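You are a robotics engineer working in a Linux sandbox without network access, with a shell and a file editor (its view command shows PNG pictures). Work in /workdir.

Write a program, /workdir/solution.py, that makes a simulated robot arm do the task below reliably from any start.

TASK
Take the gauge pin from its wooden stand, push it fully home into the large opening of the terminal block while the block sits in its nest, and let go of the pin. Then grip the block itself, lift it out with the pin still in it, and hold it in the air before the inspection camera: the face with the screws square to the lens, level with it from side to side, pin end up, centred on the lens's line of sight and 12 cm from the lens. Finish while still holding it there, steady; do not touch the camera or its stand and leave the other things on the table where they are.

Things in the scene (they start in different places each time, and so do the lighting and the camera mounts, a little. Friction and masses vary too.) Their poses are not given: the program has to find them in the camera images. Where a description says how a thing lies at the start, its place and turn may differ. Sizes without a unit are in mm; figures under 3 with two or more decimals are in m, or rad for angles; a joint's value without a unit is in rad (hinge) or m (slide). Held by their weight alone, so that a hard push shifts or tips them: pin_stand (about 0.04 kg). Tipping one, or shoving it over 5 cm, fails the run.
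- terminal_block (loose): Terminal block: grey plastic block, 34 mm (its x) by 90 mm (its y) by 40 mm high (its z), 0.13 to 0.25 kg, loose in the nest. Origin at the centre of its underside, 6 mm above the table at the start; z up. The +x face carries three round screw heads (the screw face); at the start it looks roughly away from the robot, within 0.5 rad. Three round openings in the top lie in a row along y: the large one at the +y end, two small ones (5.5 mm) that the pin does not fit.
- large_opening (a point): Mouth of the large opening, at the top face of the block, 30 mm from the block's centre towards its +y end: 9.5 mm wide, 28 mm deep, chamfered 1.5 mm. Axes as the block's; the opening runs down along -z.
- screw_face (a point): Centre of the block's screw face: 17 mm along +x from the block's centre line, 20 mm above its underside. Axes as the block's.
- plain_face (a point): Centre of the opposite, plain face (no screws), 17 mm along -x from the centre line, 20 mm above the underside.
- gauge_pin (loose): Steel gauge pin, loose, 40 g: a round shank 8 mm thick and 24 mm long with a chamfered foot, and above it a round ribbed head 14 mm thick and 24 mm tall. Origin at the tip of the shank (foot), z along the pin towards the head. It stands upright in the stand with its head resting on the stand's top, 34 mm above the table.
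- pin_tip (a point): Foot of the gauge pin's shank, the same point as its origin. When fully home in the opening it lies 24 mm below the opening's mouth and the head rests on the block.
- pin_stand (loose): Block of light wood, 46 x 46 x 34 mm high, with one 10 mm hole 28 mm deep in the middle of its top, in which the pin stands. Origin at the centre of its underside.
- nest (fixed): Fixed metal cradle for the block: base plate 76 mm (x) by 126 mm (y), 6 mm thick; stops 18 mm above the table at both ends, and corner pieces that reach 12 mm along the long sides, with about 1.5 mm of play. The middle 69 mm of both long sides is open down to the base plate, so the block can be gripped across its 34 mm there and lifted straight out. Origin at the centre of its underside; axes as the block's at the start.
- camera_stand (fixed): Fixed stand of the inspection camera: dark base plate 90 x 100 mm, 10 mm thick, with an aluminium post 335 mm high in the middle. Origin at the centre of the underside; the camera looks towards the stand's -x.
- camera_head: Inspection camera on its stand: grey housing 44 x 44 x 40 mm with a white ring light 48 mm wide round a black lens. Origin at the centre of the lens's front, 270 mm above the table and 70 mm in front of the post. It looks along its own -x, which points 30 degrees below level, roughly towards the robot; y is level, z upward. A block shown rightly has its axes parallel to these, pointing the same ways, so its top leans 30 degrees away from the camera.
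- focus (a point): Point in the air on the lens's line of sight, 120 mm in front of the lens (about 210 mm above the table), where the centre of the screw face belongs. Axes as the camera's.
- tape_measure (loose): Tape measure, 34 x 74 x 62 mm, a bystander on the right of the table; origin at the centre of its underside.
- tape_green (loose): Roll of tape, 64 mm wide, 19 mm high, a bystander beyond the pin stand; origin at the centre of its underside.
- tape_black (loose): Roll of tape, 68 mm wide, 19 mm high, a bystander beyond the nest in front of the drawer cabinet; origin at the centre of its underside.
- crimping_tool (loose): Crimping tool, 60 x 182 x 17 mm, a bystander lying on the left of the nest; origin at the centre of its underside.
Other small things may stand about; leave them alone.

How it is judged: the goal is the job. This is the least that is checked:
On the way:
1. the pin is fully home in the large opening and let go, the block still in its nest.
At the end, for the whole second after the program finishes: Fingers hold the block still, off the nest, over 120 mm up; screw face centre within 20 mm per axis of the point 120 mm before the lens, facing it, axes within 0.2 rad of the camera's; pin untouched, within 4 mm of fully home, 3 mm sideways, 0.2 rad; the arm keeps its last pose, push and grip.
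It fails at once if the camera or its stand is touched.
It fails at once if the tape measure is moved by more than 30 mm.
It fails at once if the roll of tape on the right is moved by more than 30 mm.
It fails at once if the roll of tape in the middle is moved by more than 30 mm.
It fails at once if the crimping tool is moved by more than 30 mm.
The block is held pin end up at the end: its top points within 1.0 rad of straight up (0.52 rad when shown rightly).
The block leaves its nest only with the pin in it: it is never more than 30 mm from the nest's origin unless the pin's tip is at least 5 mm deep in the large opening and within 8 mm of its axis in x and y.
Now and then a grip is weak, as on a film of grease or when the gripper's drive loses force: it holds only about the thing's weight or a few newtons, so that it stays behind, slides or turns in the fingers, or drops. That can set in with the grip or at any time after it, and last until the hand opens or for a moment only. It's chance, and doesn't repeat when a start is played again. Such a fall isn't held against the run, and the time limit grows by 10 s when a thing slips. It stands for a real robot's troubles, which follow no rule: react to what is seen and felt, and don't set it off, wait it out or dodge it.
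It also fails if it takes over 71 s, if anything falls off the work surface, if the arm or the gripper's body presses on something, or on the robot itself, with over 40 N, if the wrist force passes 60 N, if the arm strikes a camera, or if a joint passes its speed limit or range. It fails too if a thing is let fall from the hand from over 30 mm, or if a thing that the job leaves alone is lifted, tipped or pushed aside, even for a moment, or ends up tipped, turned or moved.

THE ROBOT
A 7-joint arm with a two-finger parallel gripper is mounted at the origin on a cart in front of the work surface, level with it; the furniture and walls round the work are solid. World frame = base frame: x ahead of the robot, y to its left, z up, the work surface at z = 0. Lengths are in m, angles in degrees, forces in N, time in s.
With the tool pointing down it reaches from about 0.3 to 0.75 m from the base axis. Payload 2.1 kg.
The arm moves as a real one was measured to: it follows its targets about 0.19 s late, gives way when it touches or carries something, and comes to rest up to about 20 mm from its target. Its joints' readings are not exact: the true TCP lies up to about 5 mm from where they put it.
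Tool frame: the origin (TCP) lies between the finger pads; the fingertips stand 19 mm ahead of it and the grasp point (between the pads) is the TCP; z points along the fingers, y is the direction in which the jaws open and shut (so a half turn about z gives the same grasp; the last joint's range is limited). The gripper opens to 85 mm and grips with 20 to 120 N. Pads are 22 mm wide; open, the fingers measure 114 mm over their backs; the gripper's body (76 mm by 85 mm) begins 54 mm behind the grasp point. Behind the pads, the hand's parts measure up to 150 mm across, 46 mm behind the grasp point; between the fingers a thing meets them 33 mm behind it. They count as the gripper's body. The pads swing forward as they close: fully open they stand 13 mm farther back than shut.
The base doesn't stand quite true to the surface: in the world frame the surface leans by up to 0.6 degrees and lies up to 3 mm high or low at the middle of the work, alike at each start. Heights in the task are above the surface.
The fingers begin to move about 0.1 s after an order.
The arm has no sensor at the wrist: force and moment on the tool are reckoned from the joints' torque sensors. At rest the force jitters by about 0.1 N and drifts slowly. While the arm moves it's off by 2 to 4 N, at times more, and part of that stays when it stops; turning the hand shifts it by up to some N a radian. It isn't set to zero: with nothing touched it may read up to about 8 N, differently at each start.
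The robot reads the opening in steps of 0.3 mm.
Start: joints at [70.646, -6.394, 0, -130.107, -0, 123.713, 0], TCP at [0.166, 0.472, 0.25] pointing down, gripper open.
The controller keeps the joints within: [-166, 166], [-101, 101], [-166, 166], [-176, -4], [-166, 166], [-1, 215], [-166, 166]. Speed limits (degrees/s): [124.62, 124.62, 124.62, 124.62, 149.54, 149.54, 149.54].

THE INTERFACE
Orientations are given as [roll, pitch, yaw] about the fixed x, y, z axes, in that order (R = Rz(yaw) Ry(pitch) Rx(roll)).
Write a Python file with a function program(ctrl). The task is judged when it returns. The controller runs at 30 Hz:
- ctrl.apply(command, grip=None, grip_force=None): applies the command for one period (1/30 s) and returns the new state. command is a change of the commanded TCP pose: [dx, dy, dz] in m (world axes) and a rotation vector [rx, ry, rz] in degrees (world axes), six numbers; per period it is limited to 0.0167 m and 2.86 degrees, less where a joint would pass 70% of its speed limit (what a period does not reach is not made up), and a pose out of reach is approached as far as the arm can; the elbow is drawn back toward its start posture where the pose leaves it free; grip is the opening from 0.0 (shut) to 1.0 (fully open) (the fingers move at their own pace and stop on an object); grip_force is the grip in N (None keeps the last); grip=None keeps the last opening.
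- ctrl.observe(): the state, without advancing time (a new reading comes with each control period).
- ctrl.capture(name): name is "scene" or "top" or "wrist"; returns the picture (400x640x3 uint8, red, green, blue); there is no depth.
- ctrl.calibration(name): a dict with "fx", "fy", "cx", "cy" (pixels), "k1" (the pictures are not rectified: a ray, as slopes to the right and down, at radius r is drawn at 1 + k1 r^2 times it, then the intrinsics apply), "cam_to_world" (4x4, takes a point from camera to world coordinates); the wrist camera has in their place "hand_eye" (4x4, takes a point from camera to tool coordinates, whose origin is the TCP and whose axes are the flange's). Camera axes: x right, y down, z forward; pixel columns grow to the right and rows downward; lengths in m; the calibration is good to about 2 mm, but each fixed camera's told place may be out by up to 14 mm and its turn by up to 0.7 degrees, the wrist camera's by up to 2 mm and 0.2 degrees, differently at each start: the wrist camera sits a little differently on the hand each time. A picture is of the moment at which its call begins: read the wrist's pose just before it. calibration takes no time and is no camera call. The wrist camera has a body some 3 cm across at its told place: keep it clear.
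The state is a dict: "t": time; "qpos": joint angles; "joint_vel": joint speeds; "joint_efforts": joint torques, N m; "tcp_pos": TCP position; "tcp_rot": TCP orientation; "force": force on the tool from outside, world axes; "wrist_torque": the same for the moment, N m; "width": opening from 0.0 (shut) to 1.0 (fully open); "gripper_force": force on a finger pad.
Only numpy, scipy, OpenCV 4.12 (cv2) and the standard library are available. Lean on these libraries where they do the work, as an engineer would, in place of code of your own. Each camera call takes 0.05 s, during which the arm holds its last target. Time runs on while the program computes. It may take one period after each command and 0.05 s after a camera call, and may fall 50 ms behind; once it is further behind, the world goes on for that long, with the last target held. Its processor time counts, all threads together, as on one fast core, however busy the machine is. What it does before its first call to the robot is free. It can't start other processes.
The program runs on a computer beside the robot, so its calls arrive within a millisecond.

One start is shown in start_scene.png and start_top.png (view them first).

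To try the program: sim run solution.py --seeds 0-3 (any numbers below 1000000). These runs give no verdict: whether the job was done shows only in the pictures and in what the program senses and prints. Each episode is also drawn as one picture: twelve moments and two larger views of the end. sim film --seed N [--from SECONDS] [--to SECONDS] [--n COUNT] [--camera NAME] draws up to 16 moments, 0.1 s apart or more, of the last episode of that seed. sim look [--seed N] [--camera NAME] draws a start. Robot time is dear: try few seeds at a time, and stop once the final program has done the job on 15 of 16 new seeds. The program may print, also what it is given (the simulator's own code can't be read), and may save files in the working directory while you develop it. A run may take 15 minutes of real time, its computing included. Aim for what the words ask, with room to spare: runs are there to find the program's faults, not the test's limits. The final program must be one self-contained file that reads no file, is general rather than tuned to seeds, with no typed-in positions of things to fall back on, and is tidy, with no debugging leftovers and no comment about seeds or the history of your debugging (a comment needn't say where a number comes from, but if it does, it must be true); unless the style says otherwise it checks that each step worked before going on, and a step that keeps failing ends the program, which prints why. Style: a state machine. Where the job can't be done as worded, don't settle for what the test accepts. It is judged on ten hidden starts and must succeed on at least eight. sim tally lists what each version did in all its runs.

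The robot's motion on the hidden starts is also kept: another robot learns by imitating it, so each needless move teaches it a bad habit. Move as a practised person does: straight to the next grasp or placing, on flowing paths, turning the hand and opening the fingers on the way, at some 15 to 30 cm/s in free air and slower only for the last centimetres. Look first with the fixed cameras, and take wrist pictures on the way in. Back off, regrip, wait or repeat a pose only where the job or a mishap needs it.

View /workdir/start_scene.png

View /workdir/start_top.png

```bash
cd /workdir; ls -la; sim --help; sim run --help; sim look --help; sim film --help; nproc; python3 -V
```

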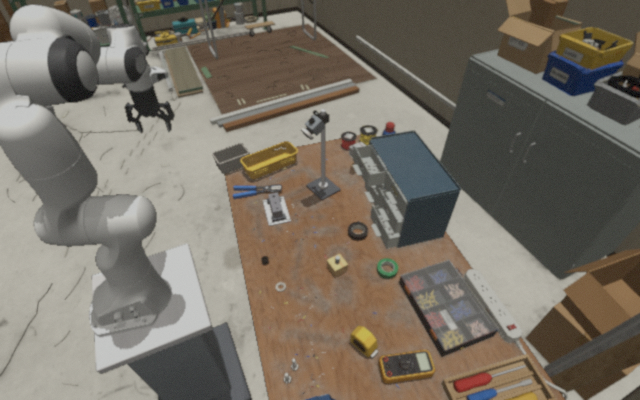

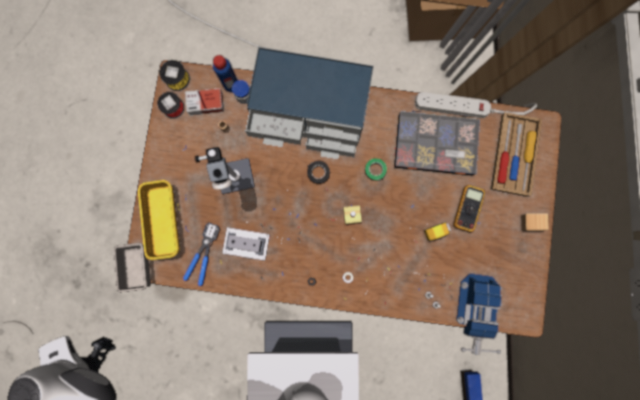

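```text
total 680
drwxr-xr-x  3 agent agent   4096 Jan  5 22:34 .
drwxr-xr-x 23 root  root    4096 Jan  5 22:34 ..
drwxr-xr-x  2 agent agent   4096 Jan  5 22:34 pics
-rw-r--r--  1 agent agent 398444 Jan  1  1970 start_scene.png
-rw-r--r--  1 agent agent 280547 Jan  1  1970 start_top.png
usage: sim [-h] {run,look,film,tally} ...

positional arguments:
  {run,look,film,tally}

options:
  -h, --help            show this help message and exit
usage: sim run [-h] [--seeds SEEDS] [--film] program

positional arguments:
  program

options:
  -h, --help     show this help message and exit
  --seeds SEEDS
  --film
usage: sim look [-h] [--seed SEED] [--camera CAMERA]

options:
  -h, --help       show this help message and exit
  --seed SEED
  --camera CAMERA
usage: sim film [-h] [--seed SEED] [--from START] [--to STOP] [--n N]
                [--camera CAMERA]

options:
  -h, --help       show this help message and exit
  --seed SEED
  --from START
  --to STOP
  --n N
  --camera CAMERA
4
Python 3.13.15
```

```bash
cd /workdir; mkdir -p dev; cat > dev/grab.py <<'E'
import numpy as np, cv2, pickle, os, glob
def program(ctrl):
    s=ctrl.observe()
    d={'s':s}
    for n in ('top','scene','wrist'):
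        d[n]=ctrl.capture(n); d['c'+n]=ctrl.calibration(n)
    k=int(abs(d['ctop']['cam_to_world'][0][3])*1e6)
    print('key',k)
    pickle.dump(d,open(f'/workdir/dev/start_{k}.pkl','wb'))
    print(s); 
    for n in ('top','scene','wrist'): print(n,d['c'+n])
E
time sim run dev/grab.py --seeds 0; ls dev pics; sim look --seed 1 --camera top; sim look --seed 2
```

```text
seed 0: ran (1.45 s)
  peaks (forces smoothed over 0.04 s; joint_speed as a share of its limit): {'wrist_N': 0.04, 'joint_speed': 0.0}
  printed:
    key 440414
    {'t': 0.0, 'qpos': array([ 7.06454953e+01, -6.04741518e+00,  3.98645138e-04, -1.30280128e+02,
           -9.57115385e-06,  1.23697992e+02,  3.71934448e-04]), 'joint_vel': array([-0.06293026, -0.00532075, -0.06174339,  0.02209929,  0.02925307,
            0.07466997,  0.00955731]), 'joint_efforts': array([  0.70684705, -29.58400131,   0.62805942,  24.09076217,
             0.90891502,   2.22095593,  -0.12571362]), 'tcp_pos': array([0.165104  , 0.47003926, 0.24590944]), 'tcp_rot': array([179.99994662,   0.53472032,  70.64552466]), 'force': array([ 2.49823523,  2.90439295, -4.74383321]), 'wrist_torque': array([ 0.36652756, -0.62722765, -0.19297207]), 'gripper_force': 0.0, 'width': 1.000983606557377}
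    top {'fx': 512.1770477174501, 'fy': 512.1770477174501, 'cx': 320.44383889214737, 'cy': 201.2038937148221, 'k1': -0.046084689109234085, 'cam_to_world': array([[-3.02607588e-03, -9.94829867e-01,  1.01510481e-01,
             4.40414500e-01],
           [-9.99994944e-01,  3.10959352e-03,  6.64521821e-04,
            -2.19368500e-02],
           [-9.76742489e-04, -1.01507957e-01, -9.94834248e-01,
             1.48093379e+00],
           [ 0.00000000e+00,  0.00000000e+00,  0.00000000e+00,
             1.00000000e+00]])}
    scene {'fx': 366.6159812286528, 'fy': 366.6159812286528, 'cx': 320.1848158855838, 'cy': 203.39873954563066, 'k1': -0.035424948981334206, 'cam_to_world': array([[ 0.89892735, -0.33200114,  0.28584063,  0.23321588],
           [-0.43680115, -0.62905251,  0.64303787, -0.74576878],
           [-0.03368054, -0.70289984, -0.71049098,  0.94377791],
           [ 0.        ,  0.        ,  0.        ,  1.        ]])}
    wrist {'fx': 317.02049454738864, 'fy': 317.02049454738864, 'cx': 319.34967654049046, 'cy': 199.91752986638392, 'k1': -0.012613486179056445, 'hand_eye': array([[-9.56470244e-04,  9.46552680e-01,  3.22547841e-01,
            -8.19510803e-02],
           [-9.99999543e-01, -9.04033751e-04, -3.12369902e-04,
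            -8.77292722e-04],
           [-4.08043379e-06, -3.22547992e-01,  9.46553111e-01,
            -1.23375886e-01],
           [ 0.00000000e+00,  0.00000000e+00,  0.00000000e+00,
             1.00000000e+00]])}
1 run
dev:
grab.py
start_440414.pkl

pics:
picture: /workdir/pics/look_1.png
picture: /workdir/pics/look_2.png

real	0m7.638s
user	0m0.026s
sys	0m0.008s
```

```bash
cd /workdir; sim run dev/grab.py --seeds 1-11 | grep key; cat > dev/m.py <<'E'
import pickle,glob,cv2,numpy as np,os
fs=sorted(glob.glob('dev/start_*.pkl'),key=os.path.getmtime)
ims=[];sc=[]
for f in fs:
    d=pickle.load(open(f,'rb'))
    a=cv2.resize(d['top'][110:310,140:440,::-1],None,fx=2,fy=2,interpolation=cv2.INTER_CUBIC)
    cv2.putText(a,f[10:16],(5,20),0,.6,(0,0,255),2);ims.append(a)
    sc.append(cv2.resize(d['scene'][90:290,170:470,::-1],None,fx=2,fy=2,interpolation=cv2.INTER_CUBIC))
cv2.imwrite('dev/a.png',np.vstack([np.hstack(ims[i:i+3]) for i in range(0,12,3)]))
cv2.imwrite('dev/b.png',np.vstack([np.hstack(sc[i:i+3]) for i in range(0,12,3)]))
cv2.imwrite('dev/c.png',d['wrist'][...,::-1])
E
python3 dev/m.py
```

View /workdir/dev/a.png

View /workdir/dev/b.png

View /workdir/dev/c.png

```text
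    key 430251
    key 423694
    key 437985
    key 434052
    key 411121
    key 415391
    key 429554
    key 409814
    key 413797
    key 424366
    key 407574
```

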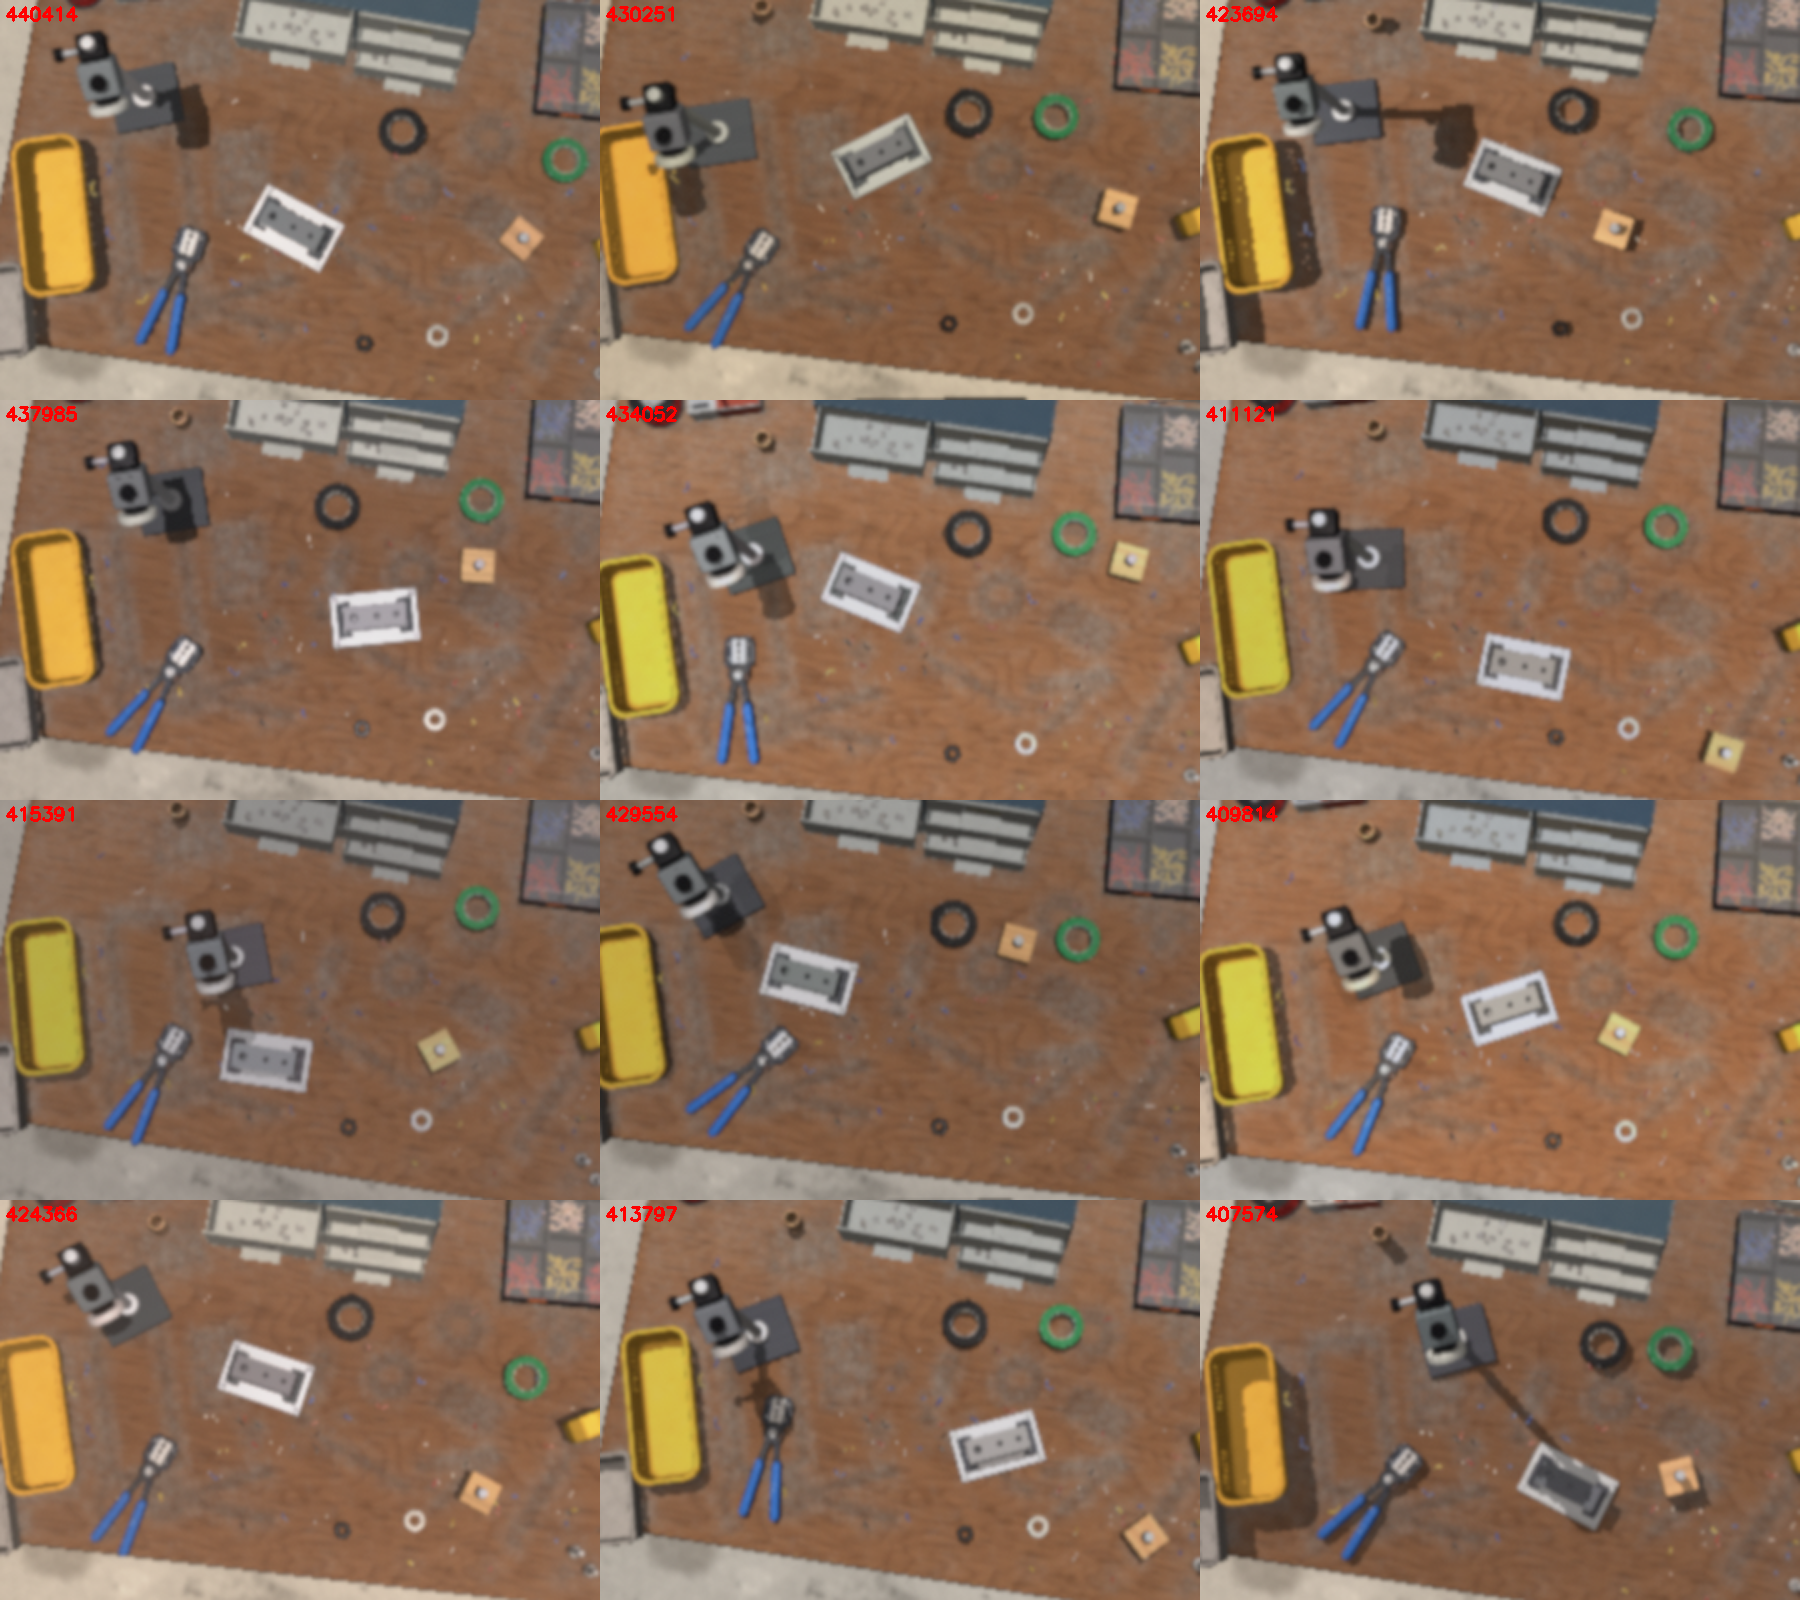

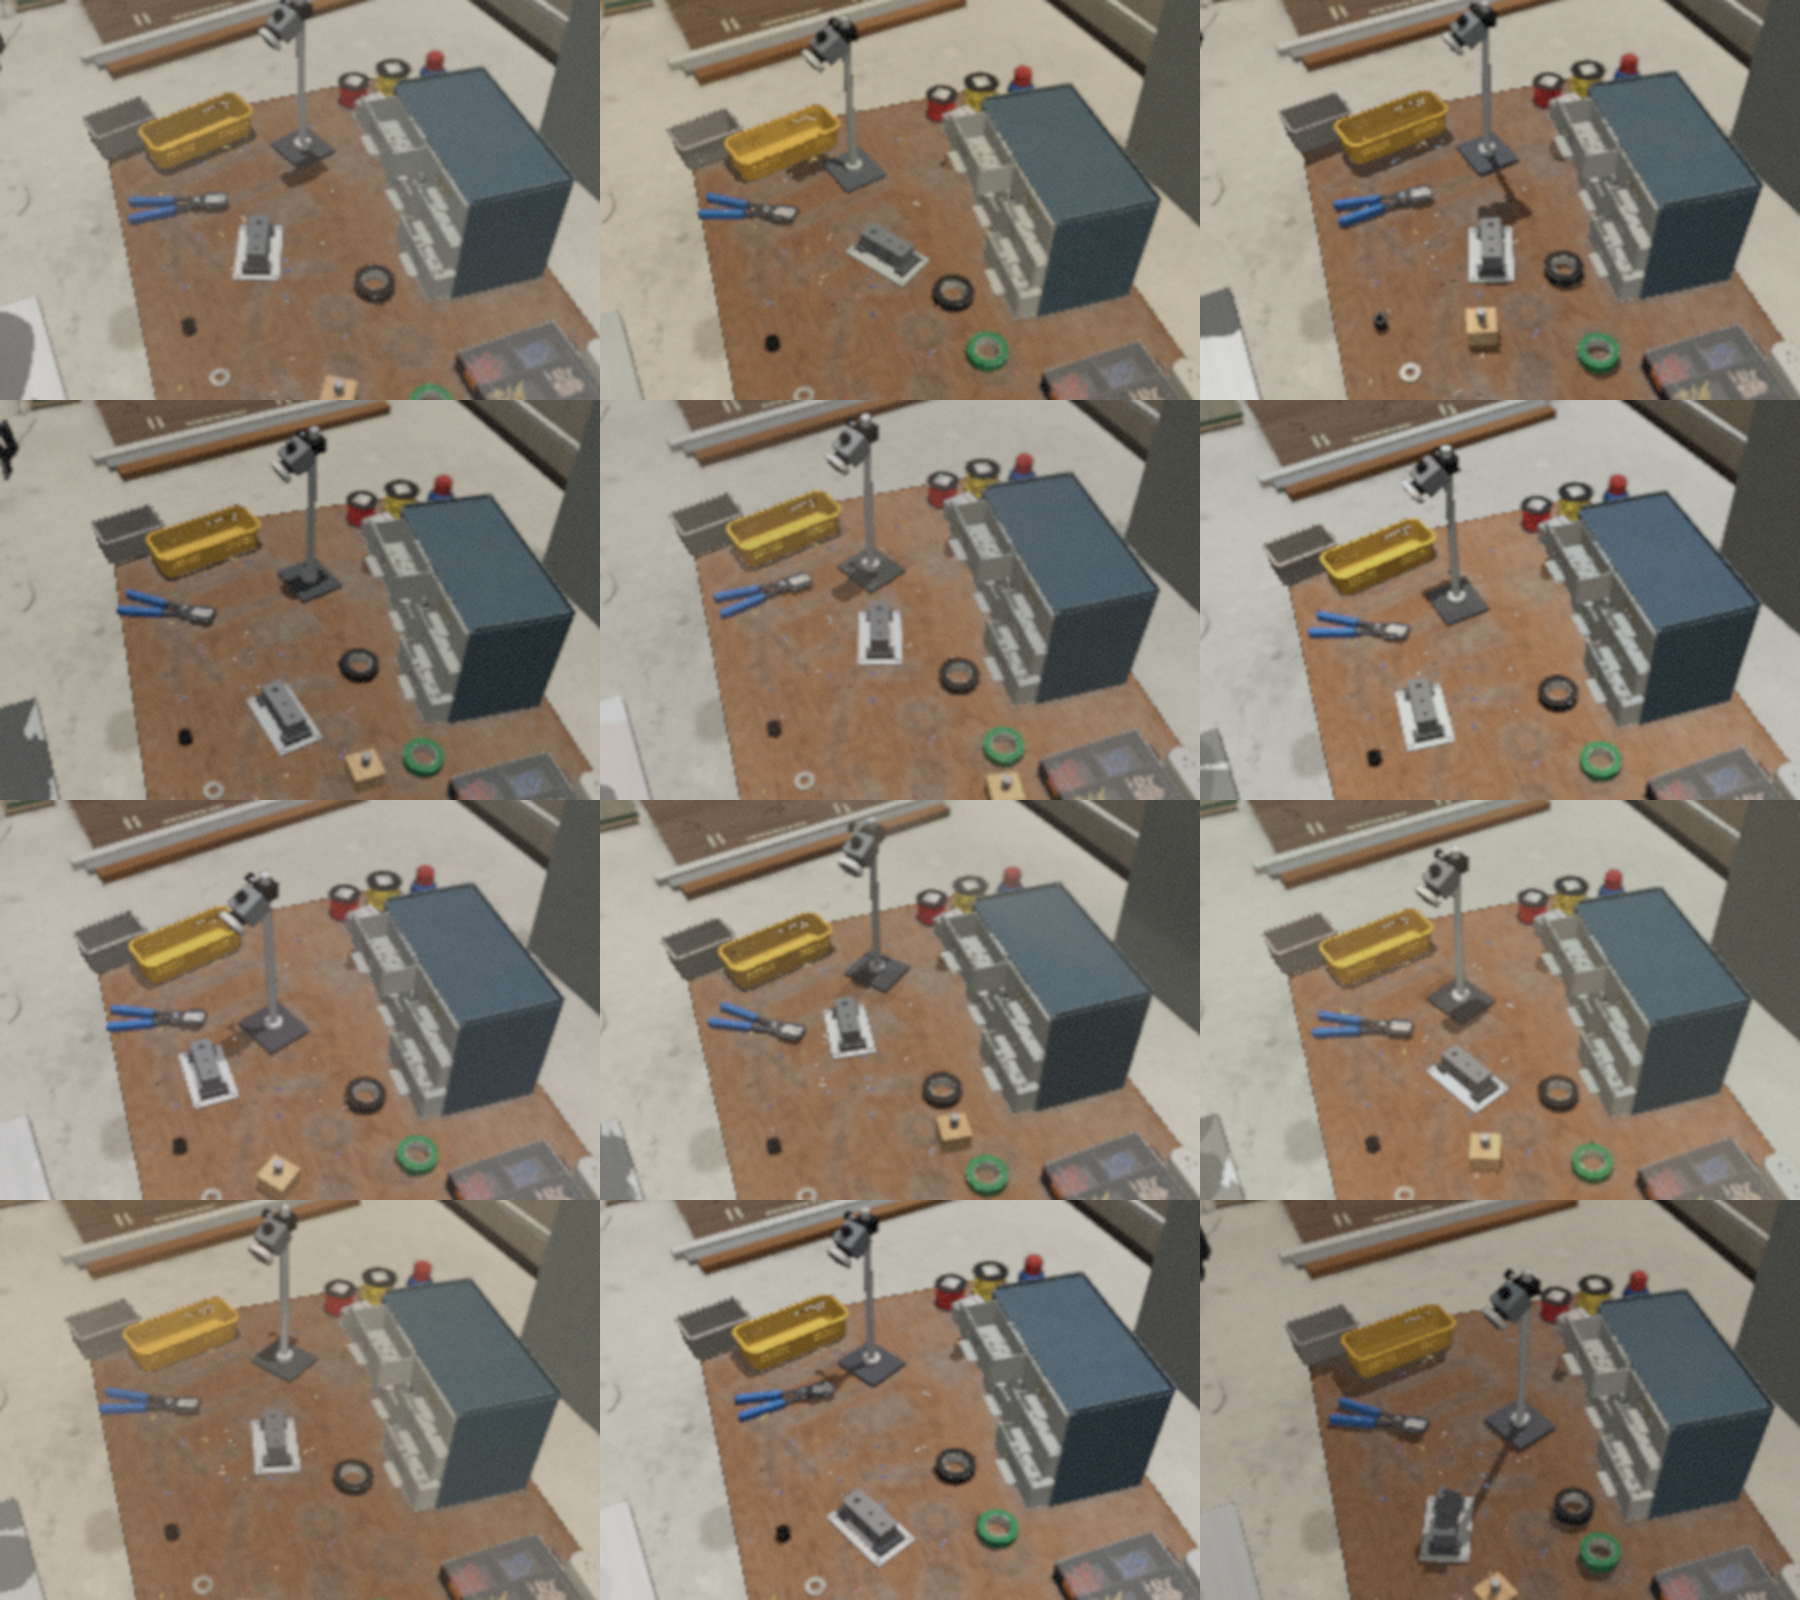

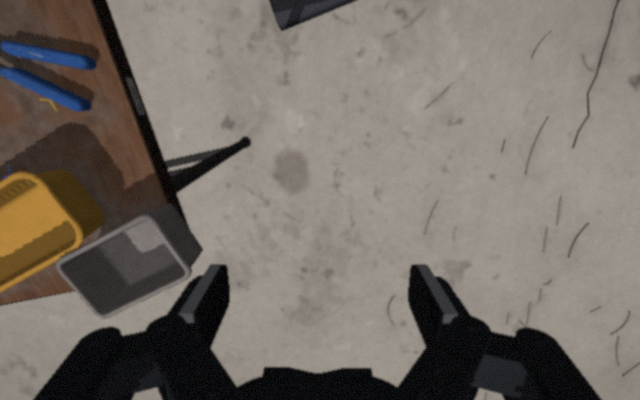

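```bash
cd /workdir; cat > dev/vis.py <<'E'
import numpy as np, cv2
from scipy.spatial.transform import Rotation as Rot
def pose(p=(0,0,0),R=None):
    T=np.eye(4); T[:3,3]=p
    if R is not None: T[:3,:3]=R
    return T
def rz(a): return Rot.from_euler('z',a).as_matrix()
def carry(T,p): return np.asarray(p)@T[:3,:3].T+T[:3,3]
class View:
    def __init__(s,img,cal,tool=None):
        s.img=img.astype(np.float32); s.cal=cal; s.tool=tool
        s.T=np.array(cal['cam_to_world']) if tool is None else tool@np.array(cal['hand_eye'])
    def project(s,p):
        c=(np.asarray(p)-s.T[:3,3])@s.T[:3,:3]
        r=c[...,:2]/np.maximum(c[...,2:],1e-3)
        r=r*(1+s.cal['k1']*np.minimum((r*r).sum(-1,keepdims=True),4))
        return r*[s.cal['fx'],s.cal['fy']]+[s.cal['cx'],s.cal['cy']]
    def plan(s,lo,hi,z,step):
        x,y=np.meshgrid(np.arange(lo[0],hi[0],step),np.arange(lo[1],hi[1],step),indexing='ij')
        uv=s.project(np.stack([x,y,np.full_like(x,z)],-1)).astype(np.float32)
        return cv2.remap(s.img,uv,None,cv2.INTER_LINEAR,borderMode=cv2.BORDER_REPLICATE)
def feats(im):
    warm=(im[...,0]-im[...,2])/(im[...,0]+im[...,2]+10)
    lum=np.log(im[...,1]+10)
    return warm,lum
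def search(view,z,templ,yaws,lo=(.25,-.45),hi=(.88,.48),step=.003,half=.09):
    im=view.plan(lo,hi,z,step); warm,lum=feats(im)
    w0=np.percentile(warm,65); l0=np.median(lum[warm>.7*w0])
    F=np.dstack([np.clip(1.4*(1-warm/w0)-.15,0,1),np.clip((lum-l0)/.6,-1,1)]).astype(np.float32)
    n=int(half/step); g=np.arange(-n,n+1)*step; X,Y=np.meshgrid(g,g,indexing='ij')
    S=[]
    for a in yaws:
        x=X*np.cos(a)+Y*np.sin(a); y=-X*np.sin(a)+Y*np.cos(a)
        s=0
        for ch,plus,minus,w in templ(x,y):
            k=(w*(plus/plus.sum()-minus/minus.sum())).astype(np.float32)
            s=s+cv2.filter2D(F[...,ch],-1,k)
        S.append(s)
    S=np.array(S); k,i,j=np.unravel_index(S.argmax(),S.shape); b=S.max()
    M=S.max(0); M[max(0,i-15):i+15,max(0,j-15):j+15]=-9
    return np.array([lo[0]+i*step,lo[1]+j*step,yaws[k],b,M.max()]),F
def rect(x,y,a,b): return (abs(x)<a)&(abs(y)<b)
def t_nest(x,y):
    plate=rect(x,y,.038,.063); out=rect(x,y,.05,.075)&~plate
    return [(0,plate,out,.5),(1,plate&~rect(x,y,.027,.055),out,.5)]
def t_stand(x,y):
    top=rect(x,y,.023,.023); out=rect(x,y,.036,.036)&~top; r=np.hypot(x,y)
    return [(1,top&(r>.012),out,.6),(0,r<.007,top&(r>.014),.4)]
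def t_base(x,y):
    plate=rect(x,y,.045,.05); out=rect(x,y,.057,.062)&~plate; rim=plate&~rect(x,y,.025,.03)
    return [(0,rim,out,.8),(1,out,rim,.3)]
if __name__=='__main__':
    import pickle,glob,os,time
    np.set_printoptions(precision=3,suppress=True,linewidth=200)
    ims=[]
    for f in sorted(glob.glob('dev/start_*.pkl'),key=os.path.getmtime):
        d=pickle.load(open(f,'rb')); v=View(d['top'],d['ctop']); t=time.time()
        a,F=search(v,.006,t_nest,np.arange(-.7,.71,.07)); b,_=search(v,.034,t_stand,np.arange(0,1.57,.13)); c,_=search(v,.01,t_base,np.arange(-.3,1.,.07))
        print(f[10:16],a,b,c,round(time.time()-t,2))
        ims.append(np.hstack([F[::-1,::-1,0]*255,F[::-1,::-1,1]*127+127]))
    cv2.imwrite('dev/a.png',np.vstack([np.hstack(ims[i:i+3]) for i in range(0,12,3)]))
E
python3 dev/vis.py
```

View /workdir/dev/a.png

```text
440414 [ 0.526  0.078 -0.49   0.76   0.399] [ 0.511 -0.249  0.78   0.669  0.498] [0.718 0.291 0.19  0.455 0.342] 0.43
430251 [0.586 0.087 0.49  0.76  0.371] [ 0.502 -0.249  1.3    0.783  0.715] [0.625 0.318 0.12  0.539 0.429] 0.42
423694 [ 0.589  0.042 -0.42   0.768  0.408] [ 0.508 -0.105  1.17   0.802  0.536] [0.694 0.285 0.12  0.6   0.372] 0.41
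437985 [ 0.514 -0.06   0.07   0.756  0.395] [ 0.589 -0.21   1.56   0.753  0.597] [0.691 0.237 0.12  0.518 0.36 ] 0.42
434052 [ 0.577  0.09  -0.42   0.713  0.405] [ 0.607 -0.279  1.3    0.747  0.566] [0.637 0.255 0.33  0.544 0.319] 0.42
411121 [ 0.457  0.021 -0.21   0.798  0.392] [ 0.328 -0.264  1.17   0.772  0.562] [ 0.619  0.24  -0.02   0.539  0.408] 0.44
415391 [ 0.448  0.09  -0.14   0.784  0.39 ] [ 0.469 -0.159  0.52   0.734  0.529] [0.595 0.141 0.26  0.441 0.338] 0.44
429554 [ 0.574  0.159 -0.28   0.733  0.442] [ 0.619 -0.141  1.3    0.705  0.53 ] [0.694 0.285 0.47  0.562 0.344] 0.41
409814 [0.55  0.027 0.28  0.775 0.391] [ 0.505 -0.132  1.04   0.761  0.502] [0.625 0.21  0.33  0.509 0.353] 0.41
424366 [ 0.58   0.087 -0.35   0.729  0.396] [ 0.403 -0.219  1.04   0.714  0.56 ] [0.691 0.288 0.47  0.527 0.303] 0.41
413797 [ 0.496 -0.066  0.28   0.809  0.433] [ 0.367 -0.276  0.65   0.711  0.539] [0.661 0.285 0.33  0.555 0.341] 0.42
407574 [ 0.436 -0.042 -0.49   0.772  0.41 ] [ 0.448 -0.198  0.26   0.778  0.558] [0.64  0.12  0.33  0.574 0.353] 0.42
[ WARN:0@5.266] global loadsave.cpp:1063 imwrite_ Unsupported depth image for selected encoder is fallbacked to CV_8U.
```

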